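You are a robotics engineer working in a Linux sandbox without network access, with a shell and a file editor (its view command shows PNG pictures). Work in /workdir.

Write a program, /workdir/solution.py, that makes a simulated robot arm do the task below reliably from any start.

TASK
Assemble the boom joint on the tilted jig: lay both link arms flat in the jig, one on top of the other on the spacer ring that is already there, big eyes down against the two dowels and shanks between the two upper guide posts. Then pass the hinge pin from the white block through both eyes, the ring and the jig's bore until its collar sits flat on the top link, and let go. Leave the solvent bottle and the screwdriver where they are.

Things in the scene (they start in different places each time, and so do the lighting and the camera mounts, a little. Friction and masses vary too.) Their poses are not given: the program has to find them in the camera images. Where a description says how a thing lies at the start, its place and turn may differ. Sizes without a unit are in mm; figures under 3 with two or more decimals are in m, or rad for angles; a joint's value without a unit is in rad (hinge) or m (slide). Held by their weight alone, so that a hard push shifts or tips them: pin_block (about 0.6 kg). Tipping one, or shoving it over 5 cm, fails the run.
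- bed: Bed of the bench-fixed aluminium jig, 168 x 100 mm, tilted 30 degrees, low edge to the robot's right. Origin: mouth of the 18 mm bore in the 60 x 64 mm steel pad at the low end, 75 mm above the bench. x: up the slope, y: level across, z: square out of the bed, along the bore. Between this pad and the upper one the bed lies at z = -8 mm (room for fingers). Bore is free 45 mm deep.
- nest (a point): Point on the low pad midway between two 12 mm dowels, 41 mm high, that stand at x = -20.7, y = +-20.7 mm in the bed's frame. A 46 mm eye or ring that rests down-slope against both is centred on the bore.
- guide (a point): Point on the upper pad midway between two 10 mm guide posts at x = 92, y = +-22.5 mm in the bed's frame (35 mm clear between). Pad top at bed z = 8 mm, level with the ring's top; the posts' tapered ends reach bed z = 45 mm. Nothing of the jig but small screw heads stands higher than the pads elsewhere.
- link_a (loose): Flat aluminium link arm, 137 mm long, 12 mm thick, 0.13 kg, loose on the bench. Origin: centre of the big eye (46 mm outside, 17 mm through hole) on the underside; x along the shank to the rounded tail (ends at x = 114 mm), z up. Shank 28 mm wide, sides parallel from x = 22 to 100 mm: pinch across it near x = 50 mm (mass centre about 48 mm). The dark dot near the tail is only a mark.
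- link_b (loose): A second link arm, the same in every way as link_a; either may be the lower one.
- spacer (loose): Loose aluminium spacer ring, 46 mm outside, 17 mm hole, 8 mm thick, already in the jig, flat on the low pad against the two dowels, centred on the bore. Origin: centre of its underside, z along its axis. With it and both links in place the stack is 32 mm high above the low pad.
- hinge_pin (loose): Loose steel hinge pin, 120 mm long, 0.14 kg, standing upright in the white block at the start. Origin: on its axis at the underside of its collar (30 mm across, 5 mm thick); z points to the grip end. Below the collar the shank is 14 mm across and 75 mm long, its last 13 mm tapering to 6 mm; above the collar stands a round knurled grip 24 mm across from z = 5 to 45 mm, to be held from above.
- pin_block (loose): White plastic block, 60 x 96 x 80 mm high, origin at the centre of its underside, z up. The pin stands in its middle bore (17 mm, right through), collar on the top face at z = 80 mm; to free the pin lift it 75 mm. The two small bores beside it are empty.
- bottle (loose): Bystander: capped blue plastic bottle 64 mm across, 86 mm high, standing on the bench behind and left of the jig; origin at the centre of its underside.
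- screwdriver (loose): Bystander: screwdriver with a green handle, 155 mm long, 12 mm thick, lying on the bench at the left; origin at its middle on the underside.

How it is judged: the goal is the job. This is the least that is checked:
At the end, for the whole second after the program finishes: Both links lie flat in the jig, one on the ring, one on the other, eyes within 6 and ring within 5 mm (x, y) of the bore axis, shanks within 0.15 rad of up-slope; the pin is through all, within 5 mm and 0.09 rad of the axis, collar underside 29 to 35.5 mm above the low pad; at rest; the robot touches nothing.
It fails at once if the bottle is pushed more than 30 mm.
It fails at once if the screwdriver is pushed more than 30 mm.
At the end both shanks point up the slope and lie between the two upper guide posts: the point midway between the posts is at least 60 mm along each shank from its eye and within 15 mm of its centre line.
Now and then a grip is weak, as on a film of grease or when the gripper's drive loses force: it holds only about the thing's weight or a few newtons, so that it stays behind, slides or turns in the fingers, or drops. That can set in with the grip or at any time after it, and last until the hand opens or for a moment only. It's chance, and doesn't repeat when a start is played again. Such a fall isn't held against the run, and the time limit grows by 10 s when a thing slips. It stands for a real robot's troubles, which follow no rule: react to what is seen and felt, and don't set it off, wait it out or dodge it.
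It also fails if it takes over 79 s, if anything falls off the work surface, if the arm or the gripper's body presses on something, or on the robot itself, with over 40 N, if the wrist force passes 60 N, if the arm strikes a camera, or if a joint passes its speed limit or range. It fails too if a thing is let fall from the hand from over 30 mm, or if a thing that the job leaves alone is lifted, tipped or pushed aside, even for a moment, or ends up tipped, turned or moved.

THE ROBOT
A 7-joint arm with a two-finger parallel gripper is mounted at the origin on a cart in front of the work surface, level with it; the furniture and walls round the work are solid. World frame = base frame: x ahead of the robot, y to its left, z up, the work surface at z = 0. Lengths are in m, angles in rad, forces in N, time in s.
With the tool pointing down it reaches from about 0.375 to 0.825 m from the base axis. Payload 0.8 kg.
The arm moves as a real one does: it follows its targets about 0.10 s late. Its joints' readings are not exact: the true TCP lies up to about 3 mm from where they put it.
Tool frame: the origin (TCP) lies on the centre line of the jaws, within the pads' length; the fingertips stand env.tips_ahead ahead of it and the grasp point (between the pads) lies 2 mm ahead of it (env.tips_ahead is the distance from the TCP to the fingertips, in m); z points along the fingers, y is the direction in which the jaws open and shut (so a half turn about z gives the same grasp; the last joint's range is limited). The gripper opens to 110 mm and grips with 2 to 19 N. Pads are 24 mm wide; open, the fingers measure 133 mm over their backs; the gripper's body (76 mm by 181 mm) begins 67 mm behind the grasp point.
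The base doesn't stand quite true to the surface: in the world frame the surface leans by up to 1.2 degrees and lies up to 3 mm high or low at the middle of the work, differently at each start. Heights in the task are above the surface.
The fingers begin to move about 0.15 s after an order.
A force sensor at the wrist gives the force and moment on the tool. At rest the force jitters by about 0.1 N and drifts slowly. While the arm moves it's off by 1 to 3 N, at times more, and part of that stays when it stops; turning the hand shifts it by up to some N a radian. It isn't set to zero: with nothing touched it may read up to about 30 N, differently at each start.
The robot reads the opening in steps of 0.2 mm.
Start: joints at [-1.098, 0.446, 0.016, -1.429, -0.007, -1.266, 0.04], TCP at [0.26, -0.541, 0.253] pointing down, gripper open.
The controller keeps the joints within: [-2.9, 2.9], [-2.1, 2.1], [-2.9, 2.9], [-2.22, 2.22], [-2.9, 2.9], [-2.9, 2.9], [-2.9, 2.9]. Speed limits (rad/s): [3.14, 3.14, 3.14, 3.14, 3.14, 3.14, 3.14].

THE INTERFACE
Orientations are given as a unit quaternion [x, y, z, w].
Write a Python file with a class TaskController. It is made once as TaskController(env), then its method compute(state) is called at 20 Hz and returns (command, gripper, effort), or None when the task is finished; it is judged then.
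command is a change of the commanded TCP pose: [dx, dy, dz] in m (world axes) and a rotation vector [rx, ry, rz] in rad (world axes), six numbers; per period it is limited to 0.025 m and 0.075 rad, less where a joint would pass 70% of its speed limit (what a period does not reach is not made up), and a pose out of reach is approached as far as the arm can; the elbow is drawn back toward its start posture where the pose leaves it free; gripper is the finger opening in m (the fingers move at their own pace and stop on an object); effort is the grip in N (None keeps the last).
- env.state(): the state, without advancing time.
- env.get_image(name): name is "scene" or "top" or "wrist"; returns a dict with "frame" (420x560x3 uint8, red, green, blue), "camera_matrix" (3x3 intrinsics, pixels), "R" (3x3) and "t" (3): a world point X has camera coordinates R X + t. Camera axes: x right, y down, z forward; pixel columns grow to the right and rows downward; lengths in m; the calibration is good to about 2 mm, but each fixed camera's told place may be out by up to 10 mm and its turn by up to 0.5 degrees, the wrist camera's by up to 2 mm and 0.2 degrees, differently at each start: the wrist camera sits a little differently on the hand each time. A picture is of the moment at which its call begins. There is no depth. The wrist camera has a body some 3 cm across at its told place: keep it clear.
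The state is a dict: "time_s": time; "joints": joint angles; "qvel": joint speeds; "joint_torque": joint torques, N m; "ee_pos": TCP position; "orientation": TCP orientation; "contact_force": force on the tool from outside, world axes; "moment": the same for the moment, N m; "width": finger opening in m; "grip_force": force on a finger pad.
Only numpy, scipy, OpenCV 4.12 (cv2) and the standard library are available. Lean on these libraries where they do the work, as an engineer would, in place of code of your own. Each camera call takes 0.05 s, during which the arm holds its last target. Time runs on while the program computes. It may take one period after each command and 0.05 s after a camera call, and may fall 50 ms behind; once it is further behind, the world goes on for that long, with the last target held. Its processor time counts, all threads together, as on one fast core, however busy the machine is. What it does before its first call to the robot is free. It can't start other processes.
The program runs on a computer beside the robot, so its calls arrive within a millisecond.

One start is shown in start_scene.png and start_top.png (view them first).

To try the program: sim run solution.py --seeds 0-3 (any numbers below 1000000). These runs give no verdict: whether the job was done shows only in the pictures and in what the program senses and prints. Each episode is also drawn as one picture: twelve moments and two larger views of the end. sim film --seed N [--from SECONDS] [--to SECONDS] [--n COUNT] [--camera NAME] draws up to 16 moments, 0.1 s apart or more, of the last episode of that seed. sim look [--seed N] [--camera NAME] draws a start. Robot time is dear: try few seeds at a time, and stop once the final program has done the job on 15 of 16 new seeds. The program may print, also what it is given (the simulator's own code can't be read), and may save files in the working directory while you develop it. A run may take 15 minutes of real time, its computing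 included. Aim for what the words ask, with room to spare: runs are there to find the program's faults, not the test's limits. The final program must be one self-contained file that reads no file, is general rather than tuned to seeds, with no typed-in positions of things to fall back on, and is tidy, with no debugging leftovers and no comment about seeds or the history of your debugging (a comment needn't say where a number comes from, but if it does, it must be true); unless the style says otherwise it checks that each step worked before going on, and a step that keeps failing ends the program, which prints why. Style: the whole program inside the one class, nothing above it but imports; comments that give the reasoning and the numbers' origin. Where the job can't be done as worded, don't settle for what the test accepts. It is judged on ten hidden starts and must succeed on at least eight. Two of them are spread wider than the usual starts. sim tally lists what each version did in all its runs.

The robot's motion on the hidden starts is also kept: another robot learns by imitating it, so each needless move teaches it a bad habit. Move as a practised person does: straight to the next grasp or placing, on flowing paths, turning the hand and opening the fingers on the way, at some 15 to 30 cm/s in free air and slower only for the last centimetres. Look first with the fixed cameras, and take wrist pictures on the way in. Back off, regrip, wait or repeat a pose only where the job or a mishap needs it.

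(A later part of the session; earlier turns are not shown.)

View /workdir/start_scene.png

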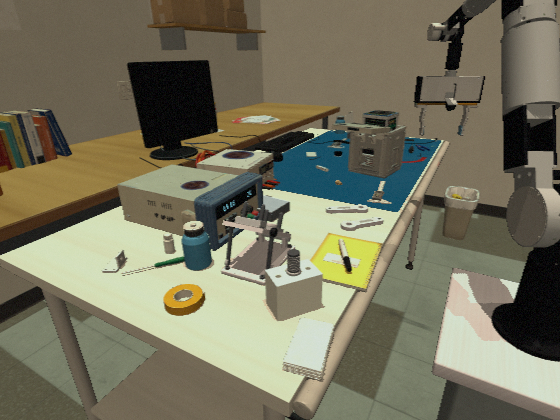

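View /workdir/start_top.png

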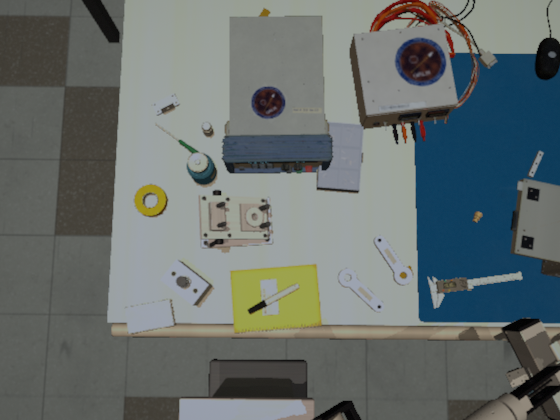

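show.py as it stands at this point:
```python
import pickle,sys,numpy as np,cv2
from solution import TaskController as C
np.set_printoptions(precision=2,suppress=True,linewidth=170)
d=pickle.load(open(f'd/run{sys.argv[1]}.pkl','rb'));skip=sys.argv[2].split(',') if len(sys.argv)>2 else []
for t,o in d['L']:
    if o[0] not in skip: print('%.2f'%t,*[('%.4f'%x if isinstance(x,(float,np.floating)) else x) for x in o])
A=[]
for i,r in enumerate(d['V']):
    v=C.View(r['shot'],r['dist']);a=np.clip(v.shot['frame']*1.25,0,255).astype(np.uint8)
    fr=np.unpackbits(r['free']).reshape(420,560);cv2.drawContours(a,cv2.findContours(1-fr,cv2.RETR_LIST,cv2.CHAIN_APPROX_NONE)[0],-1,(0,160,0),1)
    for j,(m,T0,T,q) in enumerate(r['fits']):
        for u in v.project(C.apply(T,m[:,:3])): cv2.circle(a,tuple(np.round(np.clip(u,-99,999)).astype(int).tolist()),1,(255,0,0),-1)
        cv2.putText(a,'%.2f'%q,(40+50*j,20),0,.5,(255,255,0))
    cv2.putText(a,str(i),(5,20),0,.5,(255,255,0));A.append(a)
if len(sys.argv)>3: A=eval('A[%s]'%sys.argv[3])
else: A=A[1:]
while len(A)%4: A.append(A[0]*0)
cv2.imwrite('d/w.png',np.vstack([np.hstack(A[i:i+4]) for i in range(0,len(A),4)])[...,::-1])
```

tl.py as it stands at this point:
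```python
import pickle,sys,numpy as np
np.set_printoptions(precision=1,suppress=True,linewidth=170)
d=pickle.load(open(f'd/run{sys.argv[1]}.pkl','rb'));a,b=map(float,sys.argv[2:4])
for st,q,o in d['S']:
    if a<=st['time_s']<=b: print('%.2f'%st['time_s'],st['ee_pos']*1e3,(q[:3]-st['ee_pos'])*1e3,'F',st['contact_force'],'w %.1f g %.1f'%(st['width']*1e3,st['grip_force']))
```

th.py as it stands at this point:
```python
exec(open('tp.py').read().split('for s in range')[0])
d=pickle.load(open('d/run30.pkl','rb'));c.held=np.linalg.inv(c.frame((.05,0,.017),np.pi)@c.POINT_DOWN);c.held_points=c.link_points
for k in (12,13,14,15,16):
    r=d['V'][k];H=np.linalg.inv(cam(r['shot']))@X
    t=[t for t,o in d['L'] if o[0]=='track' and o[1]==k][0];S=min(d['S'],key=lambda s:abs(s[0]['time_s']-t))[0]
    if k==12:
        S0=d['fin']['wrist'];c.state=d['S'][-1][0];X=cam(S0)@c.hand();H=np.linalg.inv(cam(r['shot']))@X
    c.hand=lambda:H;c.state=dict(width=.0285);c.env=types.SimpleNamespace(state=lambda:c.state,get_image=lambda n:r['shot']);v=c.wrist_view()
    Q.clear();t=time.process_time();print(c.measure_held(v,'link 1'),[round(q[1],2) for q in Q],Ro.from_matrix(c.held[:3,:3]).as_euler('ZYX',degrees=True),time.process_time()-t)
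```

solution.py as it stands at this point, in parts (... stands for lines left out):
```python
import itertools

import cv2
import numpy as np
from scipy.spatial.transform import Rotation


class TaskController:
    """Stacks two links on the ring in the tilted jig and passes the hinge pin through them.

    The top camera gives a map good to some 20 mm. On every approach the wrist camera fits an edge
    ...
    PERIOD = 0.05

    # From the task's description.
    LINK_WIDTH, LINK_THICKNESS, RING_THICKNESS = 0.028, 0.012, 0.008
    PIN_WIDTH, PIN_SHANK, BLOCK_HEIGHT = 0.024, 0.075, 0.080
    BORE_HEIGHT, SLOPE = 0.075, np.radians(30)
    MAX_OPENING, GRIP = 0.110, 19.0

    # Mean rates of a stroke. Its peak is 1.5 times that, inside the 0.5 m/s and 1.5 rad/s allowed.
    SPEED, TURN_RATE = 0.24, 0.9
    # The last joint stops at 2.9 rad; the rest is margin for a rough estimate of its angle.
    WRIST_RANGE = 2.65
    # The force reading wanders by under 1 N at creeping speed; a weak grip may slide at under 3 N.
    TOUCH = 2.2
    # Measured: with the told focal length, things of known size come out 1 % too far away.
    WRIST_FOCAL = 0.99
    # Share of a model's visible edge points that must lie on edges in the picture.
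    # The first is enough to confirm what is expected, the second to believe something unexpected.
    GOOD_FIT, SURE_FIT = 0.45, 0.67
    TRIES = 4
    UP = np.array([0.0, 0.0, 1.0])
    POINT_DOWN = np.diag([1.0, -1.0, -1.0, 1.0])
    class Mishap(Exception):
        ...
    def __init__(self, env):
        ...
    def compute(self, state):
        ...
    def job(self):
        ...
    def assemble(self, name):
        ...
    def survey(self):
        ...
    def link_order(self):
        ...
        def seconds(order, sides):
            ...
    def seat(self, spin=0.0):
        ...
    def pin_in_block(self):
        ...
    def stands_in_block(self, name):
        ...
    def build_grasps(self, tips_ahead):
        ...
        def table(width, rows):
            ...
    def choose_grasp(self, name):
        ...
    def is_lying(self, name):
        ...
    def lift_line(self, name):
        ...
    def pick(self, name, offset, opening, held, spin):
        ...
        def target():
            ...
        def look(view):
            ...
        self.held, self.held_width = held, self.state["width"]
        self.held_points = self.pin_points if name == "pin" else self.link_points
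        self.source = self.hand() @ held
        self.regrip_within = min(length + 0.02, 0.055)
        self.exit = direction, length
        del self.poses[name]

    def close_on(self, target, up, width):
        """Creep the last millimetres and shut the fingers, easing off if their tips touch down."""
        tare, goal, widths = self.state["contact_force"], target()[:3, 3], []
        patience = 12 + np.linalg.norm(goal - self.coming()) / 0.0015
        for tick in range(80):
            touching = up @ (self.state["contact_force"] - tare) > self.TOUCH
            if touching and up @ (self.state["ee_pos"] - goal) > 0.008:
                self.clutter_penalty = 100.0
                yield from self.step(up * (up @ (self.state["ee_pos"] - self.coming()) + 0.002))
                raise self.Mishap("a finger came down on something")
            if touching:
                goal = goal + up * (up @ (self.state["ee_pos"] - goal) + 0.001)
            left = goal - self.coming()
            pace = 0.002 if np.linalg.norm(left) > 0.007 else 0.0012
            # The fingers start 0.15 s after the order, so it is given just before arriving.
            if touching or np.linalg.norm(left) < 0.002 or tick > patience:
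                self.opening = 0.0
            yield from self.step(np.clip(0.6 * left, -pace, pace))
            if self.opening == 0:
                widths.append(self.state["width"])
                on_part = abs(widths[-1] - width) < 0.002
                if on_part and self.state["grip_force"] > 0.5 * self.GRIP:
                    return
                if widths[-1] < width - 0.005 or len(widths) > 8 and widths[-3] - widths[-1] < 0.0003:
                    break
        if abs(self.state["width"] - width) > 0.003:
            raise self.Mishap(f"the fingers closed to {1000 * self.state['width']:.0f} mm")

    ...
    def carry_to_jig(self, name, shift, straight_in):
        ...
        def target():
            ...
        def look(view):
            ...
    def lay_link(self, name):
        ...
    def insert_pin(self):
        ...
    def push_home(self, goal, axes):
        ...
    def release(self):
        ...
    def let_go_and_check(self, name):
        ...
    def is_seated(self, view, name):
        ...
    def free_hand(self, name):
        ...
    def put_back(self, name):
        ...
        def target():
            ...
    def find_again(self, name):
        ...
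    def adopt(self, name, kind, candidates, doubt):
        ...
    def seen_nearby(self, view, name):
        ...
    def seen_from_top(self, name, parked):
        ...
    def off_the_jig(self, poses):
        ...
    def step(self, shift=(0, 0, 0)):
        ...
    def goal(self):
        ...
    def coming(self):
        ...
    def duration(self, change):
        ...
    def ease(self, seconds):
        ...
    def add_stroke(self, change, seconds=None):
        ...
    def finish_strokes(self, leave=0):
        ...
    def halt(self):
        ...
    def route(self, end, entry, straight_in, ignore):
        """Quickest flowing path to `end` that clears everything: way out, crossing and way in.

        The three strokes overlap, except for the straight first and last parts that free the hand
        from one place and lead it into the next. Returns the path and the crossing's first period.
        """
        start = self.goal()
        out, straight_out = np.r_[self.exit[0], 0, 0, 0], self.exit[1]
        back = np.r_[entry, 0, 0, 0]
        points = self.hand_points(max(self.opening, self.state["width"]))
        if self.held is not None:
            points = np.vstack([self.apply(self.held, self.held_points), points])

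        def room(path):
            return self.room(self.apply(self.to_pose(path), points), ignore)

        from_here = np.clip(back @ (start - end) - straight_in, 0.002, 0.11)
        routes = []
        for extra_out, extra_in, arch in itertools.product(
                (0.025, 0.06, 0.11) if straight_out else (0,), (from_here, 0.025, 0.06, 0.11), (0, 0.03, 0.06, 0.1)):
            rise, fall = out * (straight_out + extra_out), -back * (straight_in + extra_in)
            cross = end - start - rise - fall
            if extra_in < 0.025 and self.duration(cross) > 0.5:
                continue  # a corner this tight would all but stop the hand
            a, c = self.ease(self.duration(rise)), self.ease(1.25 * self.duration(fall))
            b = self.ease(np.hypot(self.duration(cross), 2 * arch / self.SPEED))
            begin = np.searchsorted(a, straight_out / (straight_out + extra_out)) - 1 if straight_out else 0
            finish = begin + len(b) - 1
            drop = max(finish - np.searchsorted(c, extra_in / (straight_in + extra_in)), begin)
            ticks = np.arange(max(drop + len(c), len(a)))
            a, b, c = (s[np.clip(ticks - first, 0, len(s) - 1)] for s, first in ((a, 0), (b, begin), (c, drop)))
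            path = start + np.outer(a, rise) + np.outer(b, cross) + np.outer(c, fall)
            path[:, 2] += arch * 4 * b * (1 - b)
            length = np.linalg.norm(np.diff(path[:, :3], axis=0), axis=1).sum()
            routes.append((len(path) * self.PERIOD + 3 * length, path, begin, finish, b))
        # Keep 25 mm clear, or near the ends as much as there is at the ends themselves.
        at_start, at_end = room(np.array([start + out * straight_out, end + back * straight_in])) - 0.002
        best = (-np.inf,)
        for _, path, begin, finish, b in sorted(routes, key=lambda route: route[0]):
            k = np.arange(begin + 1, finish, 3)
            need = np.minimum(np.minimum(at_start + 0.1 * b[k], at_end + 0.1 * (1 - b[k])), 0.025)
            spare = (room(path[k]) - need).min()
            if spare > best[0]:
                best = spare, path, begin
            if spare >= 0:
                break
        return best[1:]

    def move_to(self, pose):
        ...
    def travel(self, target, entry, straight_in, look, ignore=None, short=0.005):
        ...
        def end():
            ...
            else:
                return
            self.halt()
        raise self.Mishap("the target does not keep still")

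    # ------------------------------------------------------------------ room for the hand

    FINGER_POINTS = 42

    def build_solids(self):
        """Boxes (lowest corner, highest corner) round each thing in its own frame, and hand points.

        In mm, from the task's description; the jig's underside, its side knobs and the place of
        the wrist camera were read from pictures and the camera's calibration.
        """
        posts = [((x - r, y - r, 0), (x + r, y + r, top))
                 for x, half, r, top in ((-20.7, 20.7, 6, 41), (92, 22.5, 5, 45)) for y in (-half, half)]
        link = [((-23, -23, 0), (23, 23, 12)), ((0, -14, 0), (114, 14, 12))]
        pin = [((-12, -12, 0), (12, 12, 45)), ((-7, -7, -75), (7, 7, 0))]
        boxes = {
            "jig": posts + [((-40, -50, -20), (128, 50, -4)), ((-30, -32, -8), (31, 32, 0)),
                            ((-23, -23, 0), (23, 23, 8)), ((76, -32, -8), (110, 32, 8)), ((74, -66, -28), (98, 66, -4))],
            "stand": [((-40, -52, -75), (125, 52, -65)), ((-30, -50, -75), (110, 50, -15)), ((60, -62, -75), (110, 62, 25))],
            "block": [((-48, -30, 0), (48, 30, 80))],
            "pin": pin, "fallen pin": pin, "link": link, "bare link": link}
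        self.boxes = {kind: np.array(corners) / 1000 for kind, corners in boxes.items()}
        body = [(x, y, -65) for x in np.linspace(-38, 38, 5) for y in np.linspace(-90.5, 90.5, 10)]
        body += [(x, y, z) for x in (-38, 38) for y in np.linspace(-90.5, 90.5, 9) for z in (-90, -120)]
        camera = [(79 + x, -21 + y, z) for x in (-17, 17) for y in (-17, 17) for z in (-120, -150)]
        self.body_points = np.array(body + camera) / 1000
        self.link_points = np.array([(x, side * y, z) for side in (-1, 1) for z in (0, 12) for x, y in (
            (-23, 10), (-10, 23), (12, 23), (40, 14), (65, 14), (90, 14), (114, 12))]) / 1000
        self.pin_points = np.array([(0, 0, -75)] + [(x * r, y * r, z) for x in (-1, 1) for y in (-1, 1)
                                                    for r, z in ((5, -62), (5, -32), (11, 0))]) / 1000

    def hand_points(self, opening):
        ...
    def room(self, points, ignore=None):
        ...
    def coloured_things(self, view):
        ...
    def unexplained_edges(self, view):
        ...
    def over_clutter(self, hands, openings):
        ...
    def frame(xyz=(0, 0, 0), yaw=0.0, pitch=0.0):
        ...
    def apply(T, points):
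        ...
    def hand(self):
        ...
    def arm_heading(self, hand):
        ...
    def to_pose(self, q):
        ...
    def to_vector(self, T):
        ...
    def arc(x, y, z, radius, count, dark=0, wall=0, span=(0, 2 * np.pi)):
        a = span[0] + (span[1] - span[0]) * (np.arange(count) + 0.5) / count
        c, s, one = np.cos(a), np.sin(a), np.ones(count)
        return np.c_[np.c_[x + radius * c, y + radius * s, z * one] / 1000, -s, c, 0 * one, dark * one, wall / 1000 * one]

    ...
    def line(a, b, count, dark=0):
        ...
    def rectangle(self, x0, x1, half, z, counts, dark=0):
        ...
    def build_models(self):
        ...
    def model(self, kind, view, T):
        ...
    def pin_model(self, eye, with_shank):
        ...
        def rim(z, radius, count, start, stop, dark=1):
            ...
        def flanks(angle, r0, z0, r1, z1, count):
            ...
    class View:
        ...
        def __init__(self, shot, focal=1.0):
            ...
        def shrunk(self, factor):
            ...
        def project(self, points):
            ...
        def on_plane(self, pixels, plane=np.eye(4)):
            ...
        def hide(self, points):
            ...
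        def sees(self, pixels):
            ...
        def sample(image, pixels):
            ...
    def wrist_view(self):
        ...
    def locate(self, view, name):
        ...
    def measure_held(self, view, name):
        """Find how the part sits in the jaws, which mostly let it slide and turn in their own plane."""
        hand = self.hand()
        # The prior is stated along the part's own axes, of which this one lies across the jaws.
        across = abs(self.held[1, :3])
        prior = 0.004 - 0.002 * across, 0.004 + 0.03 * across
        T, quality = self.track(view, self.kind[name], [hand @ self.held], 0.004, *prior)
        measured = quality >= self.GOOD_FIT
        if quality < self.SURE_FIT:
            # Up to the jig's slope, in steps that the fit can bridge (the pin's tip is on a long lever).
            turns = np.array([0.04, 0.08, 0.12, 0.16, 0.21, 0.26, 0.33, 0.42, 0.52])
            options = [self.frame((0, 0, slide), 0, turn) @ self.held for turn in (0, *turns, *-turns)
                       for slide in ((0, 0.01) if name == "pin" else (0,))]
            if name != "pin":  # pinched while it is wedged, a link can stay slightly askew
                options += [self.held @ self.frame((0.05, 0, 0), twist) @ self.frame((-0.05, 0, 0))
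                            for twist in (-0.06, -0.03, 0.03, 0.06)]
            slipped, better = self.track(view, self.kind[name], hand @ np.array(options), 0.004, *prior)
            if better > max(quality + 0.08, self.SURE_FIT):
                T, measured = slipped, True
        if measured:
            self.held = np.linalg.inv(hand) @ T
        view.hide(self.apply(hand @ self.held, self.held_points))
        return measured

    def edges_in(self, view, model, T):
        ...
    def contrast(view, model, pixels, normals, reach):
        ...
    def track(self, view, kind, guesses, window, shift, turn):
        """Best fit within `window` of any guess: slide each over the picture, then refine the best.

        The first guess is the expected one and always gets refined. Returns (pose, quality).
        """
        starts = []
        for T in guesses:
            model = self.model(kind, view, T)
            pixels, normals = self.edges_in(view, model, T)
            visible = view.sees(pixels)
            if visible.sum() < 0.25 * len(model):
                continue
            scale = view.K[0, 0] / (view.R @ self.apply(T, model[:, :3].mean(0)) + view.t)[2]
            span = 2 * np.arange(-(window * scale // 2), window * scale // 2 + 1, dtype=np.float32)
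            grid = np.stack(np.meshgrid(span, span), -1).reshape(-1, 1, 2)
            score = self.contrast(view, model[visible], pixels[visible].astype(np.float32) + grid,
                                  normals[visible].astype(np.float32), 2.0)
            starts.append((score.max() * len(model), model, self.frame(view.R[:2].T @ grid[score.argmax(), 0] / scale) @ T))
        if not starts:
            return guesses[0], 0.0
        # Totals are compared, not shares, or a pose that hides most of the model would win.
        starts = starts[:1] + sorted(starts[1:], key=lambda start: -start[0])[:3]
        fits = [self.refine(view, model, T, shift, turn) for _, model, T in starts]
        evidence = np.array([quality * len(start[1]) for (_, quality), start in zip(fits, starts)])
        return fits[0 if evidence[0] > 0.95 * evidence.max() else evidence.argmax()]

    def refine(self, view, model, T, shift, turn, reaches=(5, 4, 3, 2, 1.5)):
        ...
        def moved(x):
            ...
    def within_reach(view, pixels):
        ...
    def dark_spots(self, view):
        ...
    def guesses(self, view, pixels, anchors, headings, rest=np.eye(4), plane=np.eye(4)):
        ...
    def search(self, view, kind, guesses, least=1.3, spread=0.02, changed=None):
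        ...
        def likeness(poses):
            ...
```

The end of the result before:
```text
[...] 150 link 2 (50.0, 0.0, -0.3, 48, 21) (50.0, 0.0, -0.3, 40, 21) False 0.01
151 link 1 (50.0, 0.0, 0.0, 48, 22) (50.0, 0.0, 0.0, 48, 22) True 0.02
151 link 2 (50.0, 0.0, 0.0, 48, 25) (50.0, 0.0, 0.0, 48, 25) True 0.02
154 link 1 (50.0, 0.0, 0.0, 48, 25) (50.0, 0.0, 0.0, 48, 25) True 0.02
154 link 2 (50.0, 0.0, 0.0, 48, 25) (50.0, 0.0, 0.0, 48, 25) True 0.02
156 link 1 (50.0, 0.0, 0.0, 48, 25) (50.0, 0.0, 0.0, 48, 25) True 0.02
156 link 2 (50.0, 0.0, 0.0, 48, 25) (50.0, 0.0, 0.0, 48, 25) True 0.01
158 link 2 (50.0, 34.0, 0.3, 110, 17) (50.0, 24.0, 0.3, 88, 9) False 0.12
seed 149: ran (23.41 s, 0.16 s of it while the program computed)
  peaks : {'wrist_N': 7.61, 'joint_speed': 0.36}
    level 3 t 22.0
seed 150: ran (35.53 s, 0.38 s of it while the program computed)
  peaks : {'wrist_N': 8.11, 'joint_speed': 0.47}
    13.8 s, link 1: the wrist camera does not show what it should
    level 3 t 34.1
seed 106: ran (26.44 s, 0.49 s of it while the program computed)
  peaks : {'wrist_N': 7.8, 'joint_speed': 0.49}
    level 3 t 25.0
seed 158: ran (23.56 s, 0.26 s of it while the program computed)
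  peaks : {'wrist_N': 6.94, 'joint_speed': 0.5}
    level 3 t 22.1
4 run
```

```bash
cd /workdir && python3 show.py 150 route 8:20 | awk '$1>7 && $1<22'; python3 tl.py 150 9.5 11.5; python3 - <<'P'
import pickle,numpy as np
for s in (106,149,150,158):
    d=pickle.load(open(f'd/run{s}.pkl','rb'));t=np.array([x[0]['time_s'] for x in d['S']]);dt=np.diff(t)
    print(s,[(round(a,2),round(b,2)) for a,b in zip(t.tolist(),dt.tolist()) if b>.11])
P
```

View /workdir/d/w.png

```text
7.62 track 7 jig 0.6405 [543.52  32.29  75.34  90.82 -29.5   -0.3 ] [-0.06 -0.38 -0.23]
7.62 track 7 link 0.8908 [543.47  28.08  81.96  90.99 -29.48  -0.11] [-0.4   0.06 -0.17]
7.62 grasp link 1 [ 42.   -24.    19.92 180.   -17.19 180.  ] 0.0880 0.0000
8.83 track 8 link 0.8889 [ 467.04  233.4    -3.84 -136.48   -0.05   -0.  ] [ 3.38 -1.06 -8.76]
9.08 track 9 link 0.9222 [ 467.16  233.15   -3.88 -136.37   -0.14   -0.01] [ 0.09  0.26 -0.04]
9.33 track 10 link 0.9138 [ 467.32  233.25   -3.32 -136.43   -0.24    0.01] [-0.19  0.04  0.56]
12.63 track 11 link 0.1966 [528.28  67.59 195.71 138.8  -22.22 -12.32] [0.59 0.42 0.81]
12.63 track 11 link 0.2250 [528.93  68.55 195.72 142.44 -21.55 -13.69] [ 0.72 -0.7   0.51]
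12.63 held False [ 34.24  -0.    31.44 180.    17.19 180.  ]
12.63 track 11 jig 0.7959 [543.56  32.15  75.32  90.77 -29.48  -0.25] [-0.13 -0.04  0.05]
13.43 track 12 link 0.1610 [539.33  -0.46 160.27  97.08 -28.7   -2.22] [1.08 2.28 0.2 ]
13.43 track 12 link 0.1917 [542.52  -0.66 160.54 101.   -28.68  -4.12] [ 0.7  -0.88  0.6 ]
13.43 held False [ 34.24  -0.    31.44 180.    17.19 180.  ]
13.43 track 12 jig 0.8057 [542.94  31.53  75.88  90.7  -29.43  -0.22] [-0.26  0.62  0.79]
13.83 track 13 link 0.1724 [546.47   7.02 127.68  91.14 -28.88  -0.68] [0.9  0.39 0.6 ]
13.83 track 13 link 0.2295 [546.94   7.37 127.1   95.09 -29.12  -2.61] [ 0.91 -0.08 -0.07]
13.83 held False [ 34.24  -0.    31.44 180.    17.19 180.  ]
13.83 track 13 jig 0.7143 [542.87  31.59  75.84  90.73 -29.43  -0.24] [ 0.03  0.07 -0.06]
16.63 track 14 link 0.1429 [ 472.22  226.95  134.27 -146.54   -0.36   -3.5 ] [0.8  3.87 0.15]
16.63 track 14 link 0.3559 [ 465.41  234.91  133.47 -143.12   -0.4    -3.52] [ 2.09 -6.46 -1.29]
16.63 held False [ 34.24  -0.    31.44 180.    17.19 180.  ]
16.93 track 15 link 0.1681 [ 462.38  245.42   77.14 -138.8     0.26   -0.9 ] [ 1.43  4.48 -1.24]
16.93 track 15 link 0.2250 [ 459.63  249.1    78.18 -135.38    0.52   -0.87] [ 1.06 -0.12 -0.27]
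16.93 held False [ 34.24  -0.    31.44 180.    17.19 180.  ]
17.93 release [ 154.19   89.58 -197.19  129.29  -19.85   22.3 ]
18.73 search link [ 440.3   257.43   -0.   -122.36    0.     -0.  ]
18.73 search link [334.18  82.58  -0.    59.92   0.     0.  ]
18.73 track 16 link 0.8500 [ 441.05  256.55   -0.77 -123.18    0.91   -1.49] [ 0.34  1.11 -0.77]
18.73 track 16 link 0.6250 [334.15  82.75   1.09  59.96   0.36  -0.06] [0.13 0.11 1.09]
18.73 grasp link 1 [ 34.     0.    19.92 180.    17.19 180.  ] 0.0400 0.0000
19.18 track 17 link 0.8889 [ 441.08  257.11    0.08 -123.21    0.92   -1.74] [-0.5  -0.3   0.84]
19.52 track 18 link 0.8611 [ 440.8   257.27   -1.75 -123.23    0.07   -2.23] [ 0.05 -0.27 -1.84]
19.82 track 19 link 0.9000 [ 440.9   256.95   -2.6  -123.37   -0.4    -2.11] [ 0.22  0.3  -0.84]
9.53 [425.9 222.6  51.8] [ -5.5  -0.9 -17.7] F [ -3.1  -3.9 -11.7] w 88.0 g 0.0
9.58 [425.8 222.4  45.3] [ -5.5  -0.7 -16.3] F [ -2.8  -4.2 -11.9] w 88.0 g 0.0
9.63 [425.6 222.1  39.1] [ -5.2  -0.4 -14. ] F [ -3.   -3.3 -11.6] w 88.0 g 0.0
9.68 [425.  221.6  33.5] [ -4.5   0.2 -10.9] F [ -2.9  -3.1 -11.3] w 88.0 g 0.0
9.73 [424.1 221.   28.9] [-5.6  0.8 -9.2] F [ -2.4  -4.  -11.7] w 88.0 g 0.0
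9.78 [422.8 220.8  25.2] [-5.4  1.4 -7.5] F [ -2.4  -4.8 -11.4] w 88.0 g 0.0
9.83 [420.9 221.3  22.2] [-3.1  1.3 -5.6] F [ -3.   -3.7 -11.9] w 88.0 g 0.0
9.88 [419.6 221.6  19.8] [-1.7  0.8 -4.5] F [ -2.7  -3.9 -11.3] w 88.0 g 0.0
9.93 [419.2 221.6  18.2] [-1.1  0.8 -3.2] F [ -2.8  -3.9 -11.3] w 88.0 g 0.0
9.98 [419.1 221.5  17.1] [-0.5  1.1 -2. ] F [ -2.7  -3.7 -11.3] w 88.0 g 0.0
10.03 [419.  221.4  16.4] [-0.   1.2 -1.4] F [ -2.3  -3.4 -11.6] w 88.0 g 0.0
10.08 [418.8 221.4  16.1] [ 0.5  1.3 -0.8] F [ -2.5  -3.5 -11.4] w 85.0 g 0.0
10.13 [418.7 221.3  15.9] [ 1.1  1.5 -0.3] F [ -2.7  -3.7 -11.2] w 79.2 g 0.0
10.18 [418.7 221.3  15.8] [1.6 1.6 0. ] F [ -2.5  -3.7 -11.2] w 72.5 g 0.0
10.23 [418.3 221.3  15.7] [2.4 1.7 0.4] F [ -2.3  -3.5 -11.1] w 65.7 g 0.1
10.28 [417.8 221.4  15.5] [3.6 1.8 0.9] F [ -2.8  -4.  -11.1] w 58.6 g 0.1
10.33 [417.9 221.7  15.6] [4.4 1.6 1.2] F [ -2.7  -3.8 -11.5] w 51.5 g 0.1
10.38 [418.8 222.3  16.1] [4.  0.9 1. ] F [ -2.8  -3.5 -12.1] w 44.5 g 0.1
10.43 [420.  223.   16.6] [ 3.  -0.2  0.5] F [ -2.2  -3.6 -11.2] w 37.4 g 0.1
10.48 [421.  223.4  17.1] [ 1.9 -1.1 -0.1] F [ -1.1  -6.1 -12.7] w 30.9 g 17.7
10.53 [421.5 223.4  17.3] [ 1.  -1.5 -0.5] F [ -1.8  -4.3 -11.9] w 30.5 g 16.9
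10.58 [421.5 223.4  17.3] [ 0.6 -1.9 -0.7] F [ -1.9  -4.2 -12.2] w 30.5 g 16.8
10.63 [421.5 223.4  17.3] [ 0.4 -2.4 -0.8] F [ -2.   -4.1 -11.9] w 30.5 g 16.9
10.68 [421.5 223.2  17.3] [ 0.8 -2.8  0.7] F [ -2.1  -3.8 -12.1] w 30.5 g 16.8
10.73 [421.4 222.6  17.2] [ 1.  -2.6  4.9] F [ -1.8  -3.3 -12.4] w 30.5 g 16.7
10.78 [420.4 221.3  18. ] [ 2.  -1.6 10.5] F [ -2.6  -3.6 -12.9] w 30.5 g 16.7
10.83 [419.5 219.4  21.4] [ 3.   0.2 15.7] F [ -3.4  -3.8 -12.9] w 30.5 g 16.7
10.88 [419.4 217.8  27.6] [ 3.5  1.2 20.1] F [ -3.7  -4.8 -12.8] w 30.5 g 16.7
10.93 [419.8 216.9  36.4] [ 3.6  1.2 23.5] F [ -4.5  -4.2 -13.4] w 30.5 g 16.7
10.98 [420.4 216.2  47.1] [ 3.7  0.7 26.2] F [ -3.2  -5.  -12.8] w 30.5 g 16.7
11.03 [421.3 215.3  59.4] [ 3.7  0.  28.1] F [ -4.5  -5.  -12.8] w 30.5 g 16.7
11.08 [422.3 214.2  72.9] [ 3.8 -0.7 29.2] F [ -2.7  -3.9 -11.6] w 30.5 g 16.7
11.13 [423.5 212.8  87.1] [ 3.9 -1.4 29.6] F [ -2.1  -4.1 -12.2] w 30.5 g 16.7
11.18 [424.9 211.  101.7] [ 4.  -2.  29.1] F [ -2.7  -3.8 -12.2] w 30.5 g 16.7
11.23 [426.4 209.  116.2] [ 4.1 -2.7 27.8] F [ -2.9  -3.3 -12.8] w 30.5 g 16.7
11.28 [428.1 206.7 130.2] [ 4.2 -3.3 25.7] F [ -1.4  -3.1 -12.2] w 30.5 g 16.7
11.33 [429.9 204.1 143.3] [ 4.3 -3.9 22.8] F [ -1.7  -4.3 -13.5] w 30.5 g 16.7
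11.38 [431.9 201.3 155. ] [ 4.3 -4.5 19.2] F [ -2.6  -4.  -11.9] w 30.5 g 16.7
11.43 [433.8 198.6 165. ] [ 4.6 -5.5 14.7] F [ -1.7  -2.5 -11. ] w 30.5 g 16.7
11.48 [435.8 195.8 172.8] [ 5.  -6.5 11. ] F [ -2.5  -3.5 -12.7] w 30.5 g 16.7
106 [(0.0, 0.59)]
149 [(0.0, 0.26)]
150 [(0.0, 0.22), (7.62, 0.22), (18.73, 0.19)]
158 [(0.0, 0.28), (6.53, 0.18)]
```

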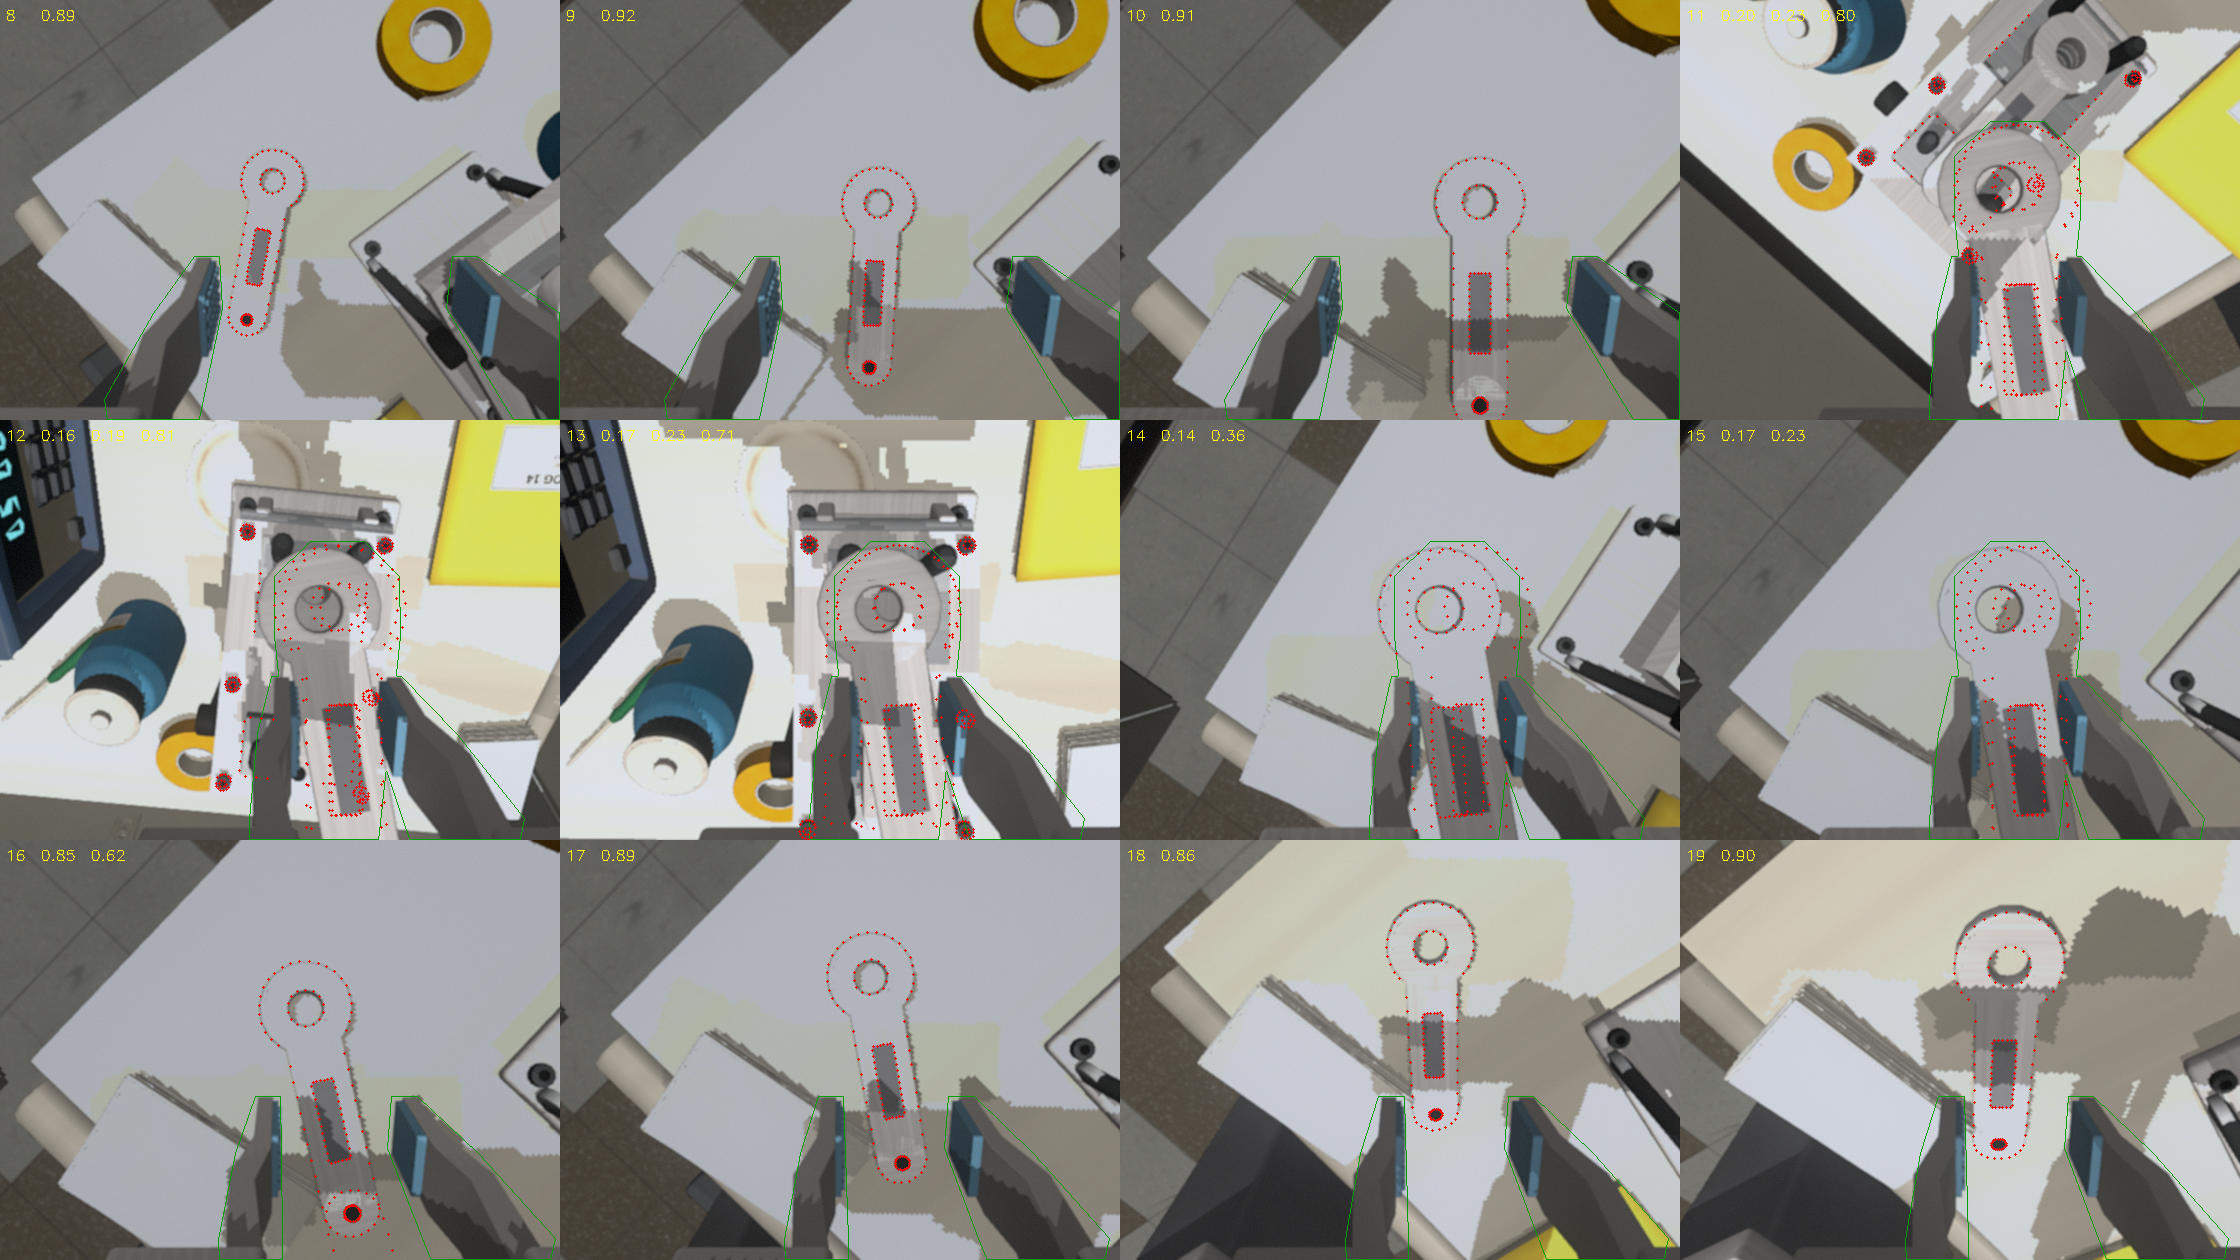

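```bash
cd /workdir && python3 - <<'P'
s=open('solution.py').read()
def rep(a,b):
    global s
    assert s.count(a)==1,(a,s.count(a))
    s=s.replace(a,b)
rep('''            if name != "pin":  # pinched while it is wedged, a link can stay slightly askew
                options += [self.held @ self.frame((0.05, 0, 0), twist) @ self.frame((-0.05, 0, 0))
                            for twist in (-0.06, -0.03, 0.03, 0.06)]
''','''            if name != "pin":  # pinched while it is wedged, a link can stay askew between the pads
                pivot = np.linalg.inv(self.held)[:3, 3]
                options += [self.held @ self.frame(pivot, side * twist) @ self.frame(-pivot)
                            for twist in np.arange(0.03, 0.19, 0.03) for side in (-1, 1)]
''')
open('solution.py','w').write(s)
P
python3 th.py; sed -e "s/run30/run150/; s/c.frame((.05,0,.017),np.pi)/c.frame((.042,0,.0199),np.pi,-.3)/; s/(12,13,14,15,16)/(11,12,13,14)/; s/k==12/k==11/; s/.0285/.0305/" th.py > th2.py; python3 th2.py
```

```text
True [np.float64(0.27), np.float64(0.68)] [-176.6    1.2 -180. ] 0.05247423300000009
True [np.float64(0.74)] [-176.7    0.4 -180. ] 0.0061794490000000035
True [np.float64(0.86)] [-176.9   -0.6 -180. ] 0.006885593000000023
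True [np.float64(0.92)] [-177.    -0.5 -180. ] 0.007084174000000054
True [np.float64(0.91)] [-177.1   -0.5 -180. ] 0.006120315999999848
True [np.float64(0.18), np.float64(0.85)] [169.3  16.1 176.9] 0.04933918600000009
True [np.float64(0.8)] [169.4  15.1 176.9] 0.006321811999999927
True [np.float64(0.81)] [169.4  14.9 176.9] 0.005963323999999881
True [np.float64(0.9)] [169.5  14.8 177. ] 0.006147313999999904
```

```bash
cd /workdir && python3 - <<'P'
import pickle,numpy as np,cv2
img=np.full((900,1700,3),255,np.uint8)
for i,s in enumerate((106,149,158)):
    d=pickle.load(open(f'd/run{s}.pkl','rb'));t=np.array([x[0]['time_s'] for x in d['S']]);P=np.array([x[0]['ee_pos'] for x in d['S']]);w=np.array([x[0]['width'] for x in d['S']])
    v=np.linalg.norm(np.diff(P,axis=0),axis=1)/np.diff(t);y0=290+300*i
    for lv in (0,.15,.3): cv2.line(img,(0,int(y0-lv*600)),(1700,int(y0-lv*600)),(200,200,200))
    for y,c in ((v*600,(0,0,255)),(P[1:,2]*600,(255,0,0)),(w[1:]*1000,(0,150,0))): cv2.polylines(img,[np.c_[t[1:]*65,y0-y].astype(np.int32)],False,c)
cv2.imwrite('d/w.png',img)
P
```

View /workdir/d/w.png

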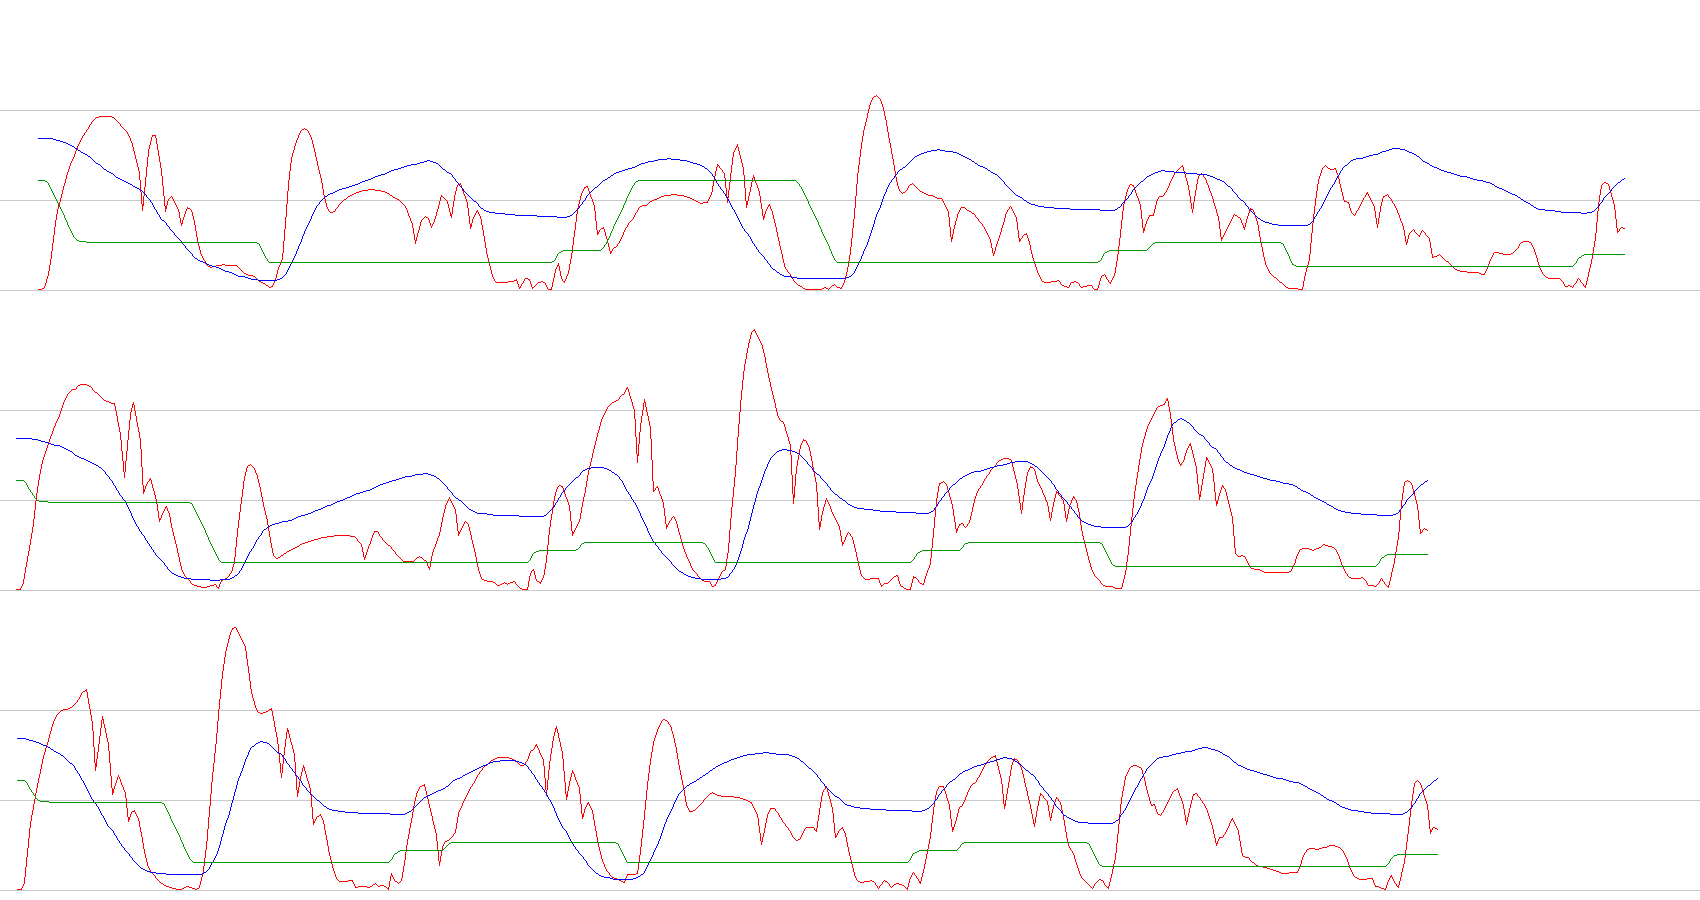

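```bash
cd /workdir && python3 - <<'P'
s=open('solution.py').read()
def rep(a,b):
    global s
    assert s.count(a)==1,(a,s.count(a))
    s=s.replace(a,b)
rep('''                break
        return best[1:]
''','''                break
        # Where strokes add up, stretch the time so that the speed levels off smoothly.
        _, path, begin = best
        speed = np.linalg.norm(np.diff(path[:, :3], axis=0), axis=1) / self.PERIOD
        clock = np.r_[0, np.cumsum((1 + (speed / self.TOP_SPEED) ** 6) ** (1 / 6))]
        return interp1d(clock, path, axis=0)(np.linspace(0, clock[-1], round(clock[-1]) + 1)), int(clock[begin])
''')
rep("from scipy.spatial","from scipy.interpolate import interp1d\nfrom scipy.spatial")
rep('''    # Mean rates of a stroke. Its peak is 1.5 times that, inside the 0.5 m/s and 1.5 rad/s allowed.
    SPEED, TURN_RATE = 0.24, 0.9
''','''    # Mean rates of a stroke. Its peak is 1.5 times that, inside the 0.5 m/s and 1.5 rad/s allowed.
    SPEED, TURN_RATE = 0.24, 0.9
    TOP_SPEED = 0.31  # about as fast as a practised hand carries a part
''')
rep('''    FINGER_POINTS = 42

''','')
rep('''    TRIES = 4
''','''    TRIES = 4
    FINGER_POINTS = 42  # so many of hand_points() are on the fingers
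''')
open('solution.py','w').write(s)
P
awk 'length>120{print FILENAME": "FNR": "length}' solution.py; python3 -m pyflakes solution.py 2>&1 | head; grep -n "short = \|Over clutter" solution.py; grep -n "def close_on" -A32 solution.py
```

```text
solution.py: 708: 121
solution.py: 709: 125
solution.py: 841: 122
solution.py: 1084: 124
247:        # Over clutter the last 30 mm are felt out; the low boxes on the bench look lower than that.
248:        short = 0.03 if self.over_clutter(target(), opening) else 0.005
258:    def close_on(self, target, up, width):
259-        """Creep the last millimetres and shut the fingers, easing off if their tips touch down."""
260-        tare, goal, widths = self.state["contact_force"], target()[:3, 3], []
261-        patience = 12 + np.linalg.norm(goal - self.coming()) / 0.0015
262-        for tick in range(80):
263-            touching = up @ (self.state["contact_force"] - tare) > self.TOUCH
264-            if touching and up @ (self.state["ee_pos"] - goal) > 0.008:
265-                self.clutter_penalty = 100.0
266-                yield from self.step(up * (up @ (self.state["ee_pos"] - self.coming()) + 0.002))
267-                raise self.Mishap("a finger came down on something")
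268-            if touching:
269-                goal = goal + up * (up @ (self.state["ee_pos"] - goal) + 0.001)
270-            left = goal - self.coming()
271-            pace = 0.002 if np.linalg.norm(left) > 0.007 else 0.0012
272-            # The fingers start 0.15 s after the order, so it is given just before arriving.
273-            if touching or np.linalg.norm(left) < 0.002 or tick > patience:
274-                self.opening = 0.0
275-            yield from self.step(np.clip(0.6 * left, -pace, pace))
276-            if self.opening == 0:
277-                widths.append(self.state["width"])
278-                on_part = abs(widths[-1] - width) < 0.002
279-                if on_part and self.state["grip_force"] > 0.5 * self.GRIP:
280-                    return
281-                if widths[-1] < width - 0.005 or len(widths) > 8 and widths[-3] - widths[-1] < 0.0003:
282-                    break
283-        if abs(self.state["width"] - width) > 0.003:
284-            raise self.Mishap(f"the fingers closed to {1000 * self.state['width']:.0f} mm")
285-
286-    # ------------------------------------------------------------------ placing
287-
288-    def carry_to_jig(self, name, shift, straight_in):
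289-        """Bring the held part to `shift` (bed axes) from its seat; returns that hand target."""
290-        def target():
```

```bash
cd /workdir && python3 - <<'P'
s=open('solution.py').read()
def rep(a,b):
    global s
    assert s.count(a)==1,(a,s.count(a))
    s=s.replace(a,b)
rep('''            touching = up @ (self.state["contact_force"] - tare) > self.TOUCH
            if touching and up @ (self.state["ee_pos"] - goal) > 0.008:
                self.clutter_penalty = 100.0
''','''            push = up @ (self.state["contact_force"] - tare)
            # Over 8 mm up it cannot be the bench, and the reading is rougher as the hand is still braking.
            high = up @ (self.state["ee_pos"] - goal) > 0.008
            touching = push > self.TOUCH and not high
            if high and push > 2 * self.TOUCH:
                self.clutter_penalty = 100.0  # no mere shadow: now any other grasp is better
''')
rep('''                            ((-23, -23, 0), (23, 23, 8)), ((76, -32, -8), (110, 32, 8)), ((74, -66, -28), (98, 66, -4))],
            "stand": [((-40, -52, -75), (125, 52, -65)), ((-30, -50, -75), (110, 50, -15)), ((60, -62, -75), (110, 62, 25))],
''','''                            ((-23, -23, 0), (23, 23, 8)), ((76, -32, -8), (110, 32, 8)),
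                            ((74, -66, -28), (98, 66, -4))],
            "stand": [((-40, -52, -75), (125, 52, -65)), ((-30, -50, -75), (110, 50, -15)),
                      ((60, -62, -75), (110, 62, 25))],
''')
rep('''        return np.c_[np.c_[x + radius * c, y + radius * s, z * one] / 1000, -s, c, 0 * one, dark * one, wall / 1000 * one]
''','''        points = np.c_[x + radius * c, y + radius * s, z * one] / 1000
        return np.c_[points, -s, c, 0 * one, dark * one, wall / 1000 * one]
''')
rep('''            starts.append((score.max() * len(model), model, self.frame(view.R[:2].T @ grid[score.argmax(), 0] / scale) @ T))
''','''            slide = view.R[:2].T @ grid[score.argmax(), 0] / scale
            starts.append((score.max() * len(model), model, self.frame(slide) @ T))
''')
open('solution.py','w').write(s)
P
awk 'length>120{print FILENAME": "FNR": "length}' solution.py; sim run solution.py --seeds 200-207 | grep -v drawn
```

```text
seed 200: ran (27.71 s, 0.26 s of it while the program computed)
  peaks (forces smoothed over 0.04 s; joint_speed as a share of its limit): {'wrist_N': 8.94, 'joint_speed': 0.45}
seed 201: ran (25.12 s, 0.07 s of it while the program computed)
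  peaks (forces smoothed over 0.04 s; joint_speed as a share of its limit): {'wrist_N': 6.48, 'joint_speed': 0.54}
seed 202: ran (23.71 s, 0.16 s of it while the program computed)
  peaks (forces smoothed over 0.04 s; joint_speed as a share of its limit): {'wrist_N': 8.59, 'joint_speed': 0.47}
seed 203: ran (24.27 s, 0.23 s of it while the program computed)
  peaks (forces smoothed over 0.04 s; joint_speed as a share of its limit): {'wrist_N': 8.46, 'joint_speed': 0.38}
seed 204: ran (25.7 s, 0.2 s of it while the program computed)
  peaks (forces smoothed over 0.04 s; joint_speed as a share of its limit): {'wrist_N': 5.91, 'joint_speed': 0.36}
seed 205: ran (27.63 s, 0.13 s of it while the program computed)
  peaks (forces smoothed over 0.04 s; joint_speed as a share of its limit): {'wrist_N': 9.9, 'joint_speed': 0.35}
seed 206: ran (26.64 s, 0.34 s of it while the program computed)
  peaks (forces smoothed over 0.04 s; joint_speed as a share of its limit): {'wrist_N': 8.04, 'joint_speed': 0.52}
seed 207: ran (27.52 s, 0.53 s of it while the program computed)
  peaks (forces smoothed over 0.04 s; joint_speed as a share of its limit): {'wrist_N': 8.12, 'joint_speed': 0.33}
8 run
```

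```bash
cd /workdir && sim run solution.py --seeds 208-215 | grep -v drawn | sed 's/(forces.*limit)//'; ls -t pics | head -3; sim tally | tail -4
```

```text
seed 208: ran (24.43 s, 1.33 s of it while the program computed)
  peaks : {'wrist_N': 8.28, 'joint_speed': 0.32}
seed 209: ran (26.56 s, 1.56 s of it while the program computed)
  peaks : {'wrist_N': 6.53, 'joint_speed': 0.43}
seed 210: ran (24.71 s, 0.51 s of it while the program computed)
  peaks : {'wrist_N': 4.99, 'joint_speed': 0.3}
seed 211: ran (24.77 s, 1.43 s of it while the program computed)
  peaks : {'wrist_N': 9.78, 'joint_speed': 0.42}
seed 212: ran (24.67 s, 0.82 s of it while the program computed)
  peaks : {'wrist_N': 13.3, 'joint_speed': 0.37}
seed 213: ran (26.07 s, 0.42 s of it while the program computed)
  peaks : {'wrist_N': 5.76, 'joint_speed': 0.4}
seed 214: ran (24.28 s, 0.08 s of it while the program computed)
  peaks : {'wrist_N': 8.29, 'joint_speed': 0.47}
seed 215: ran (28.9 s, 0.2 s of it while the program computed)
  peaks : {'wrist_N': 8.51, 'joint_speed': 0.44}
  printed:
    3.6 s, link 2: the grip went weak
    3.6 s, link 2: it slipped out of the fingers
8 run
film_92_215.png
film_92_214.png
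film_92_213.png
version 10, dev.py: 6 runs, on seeds 30-35; peak wrist force 42 N, highest fall 62 mm, largest shift of a thing to be left alone 5 mm
version 11, dev.py: 8 runs, on seeds 107,125,132,134,139,149-150,158; peak wrist force 60 N, highest fall 0 mm, largest shift of a thing to be left alone 7 mm
version 12, dev.py: 4 runs, on seeds 106,149-150,158; peak wrist force 8 N, highest fall 0 mm, largest shift of a thing to be left alone 5 mm
version 13, solution.py as it stands: 16 runs, on seeds 200-215; peak wrist force 13 N, highest fall 0 mm, largest shift of a thing to be left alone 5 mm
```

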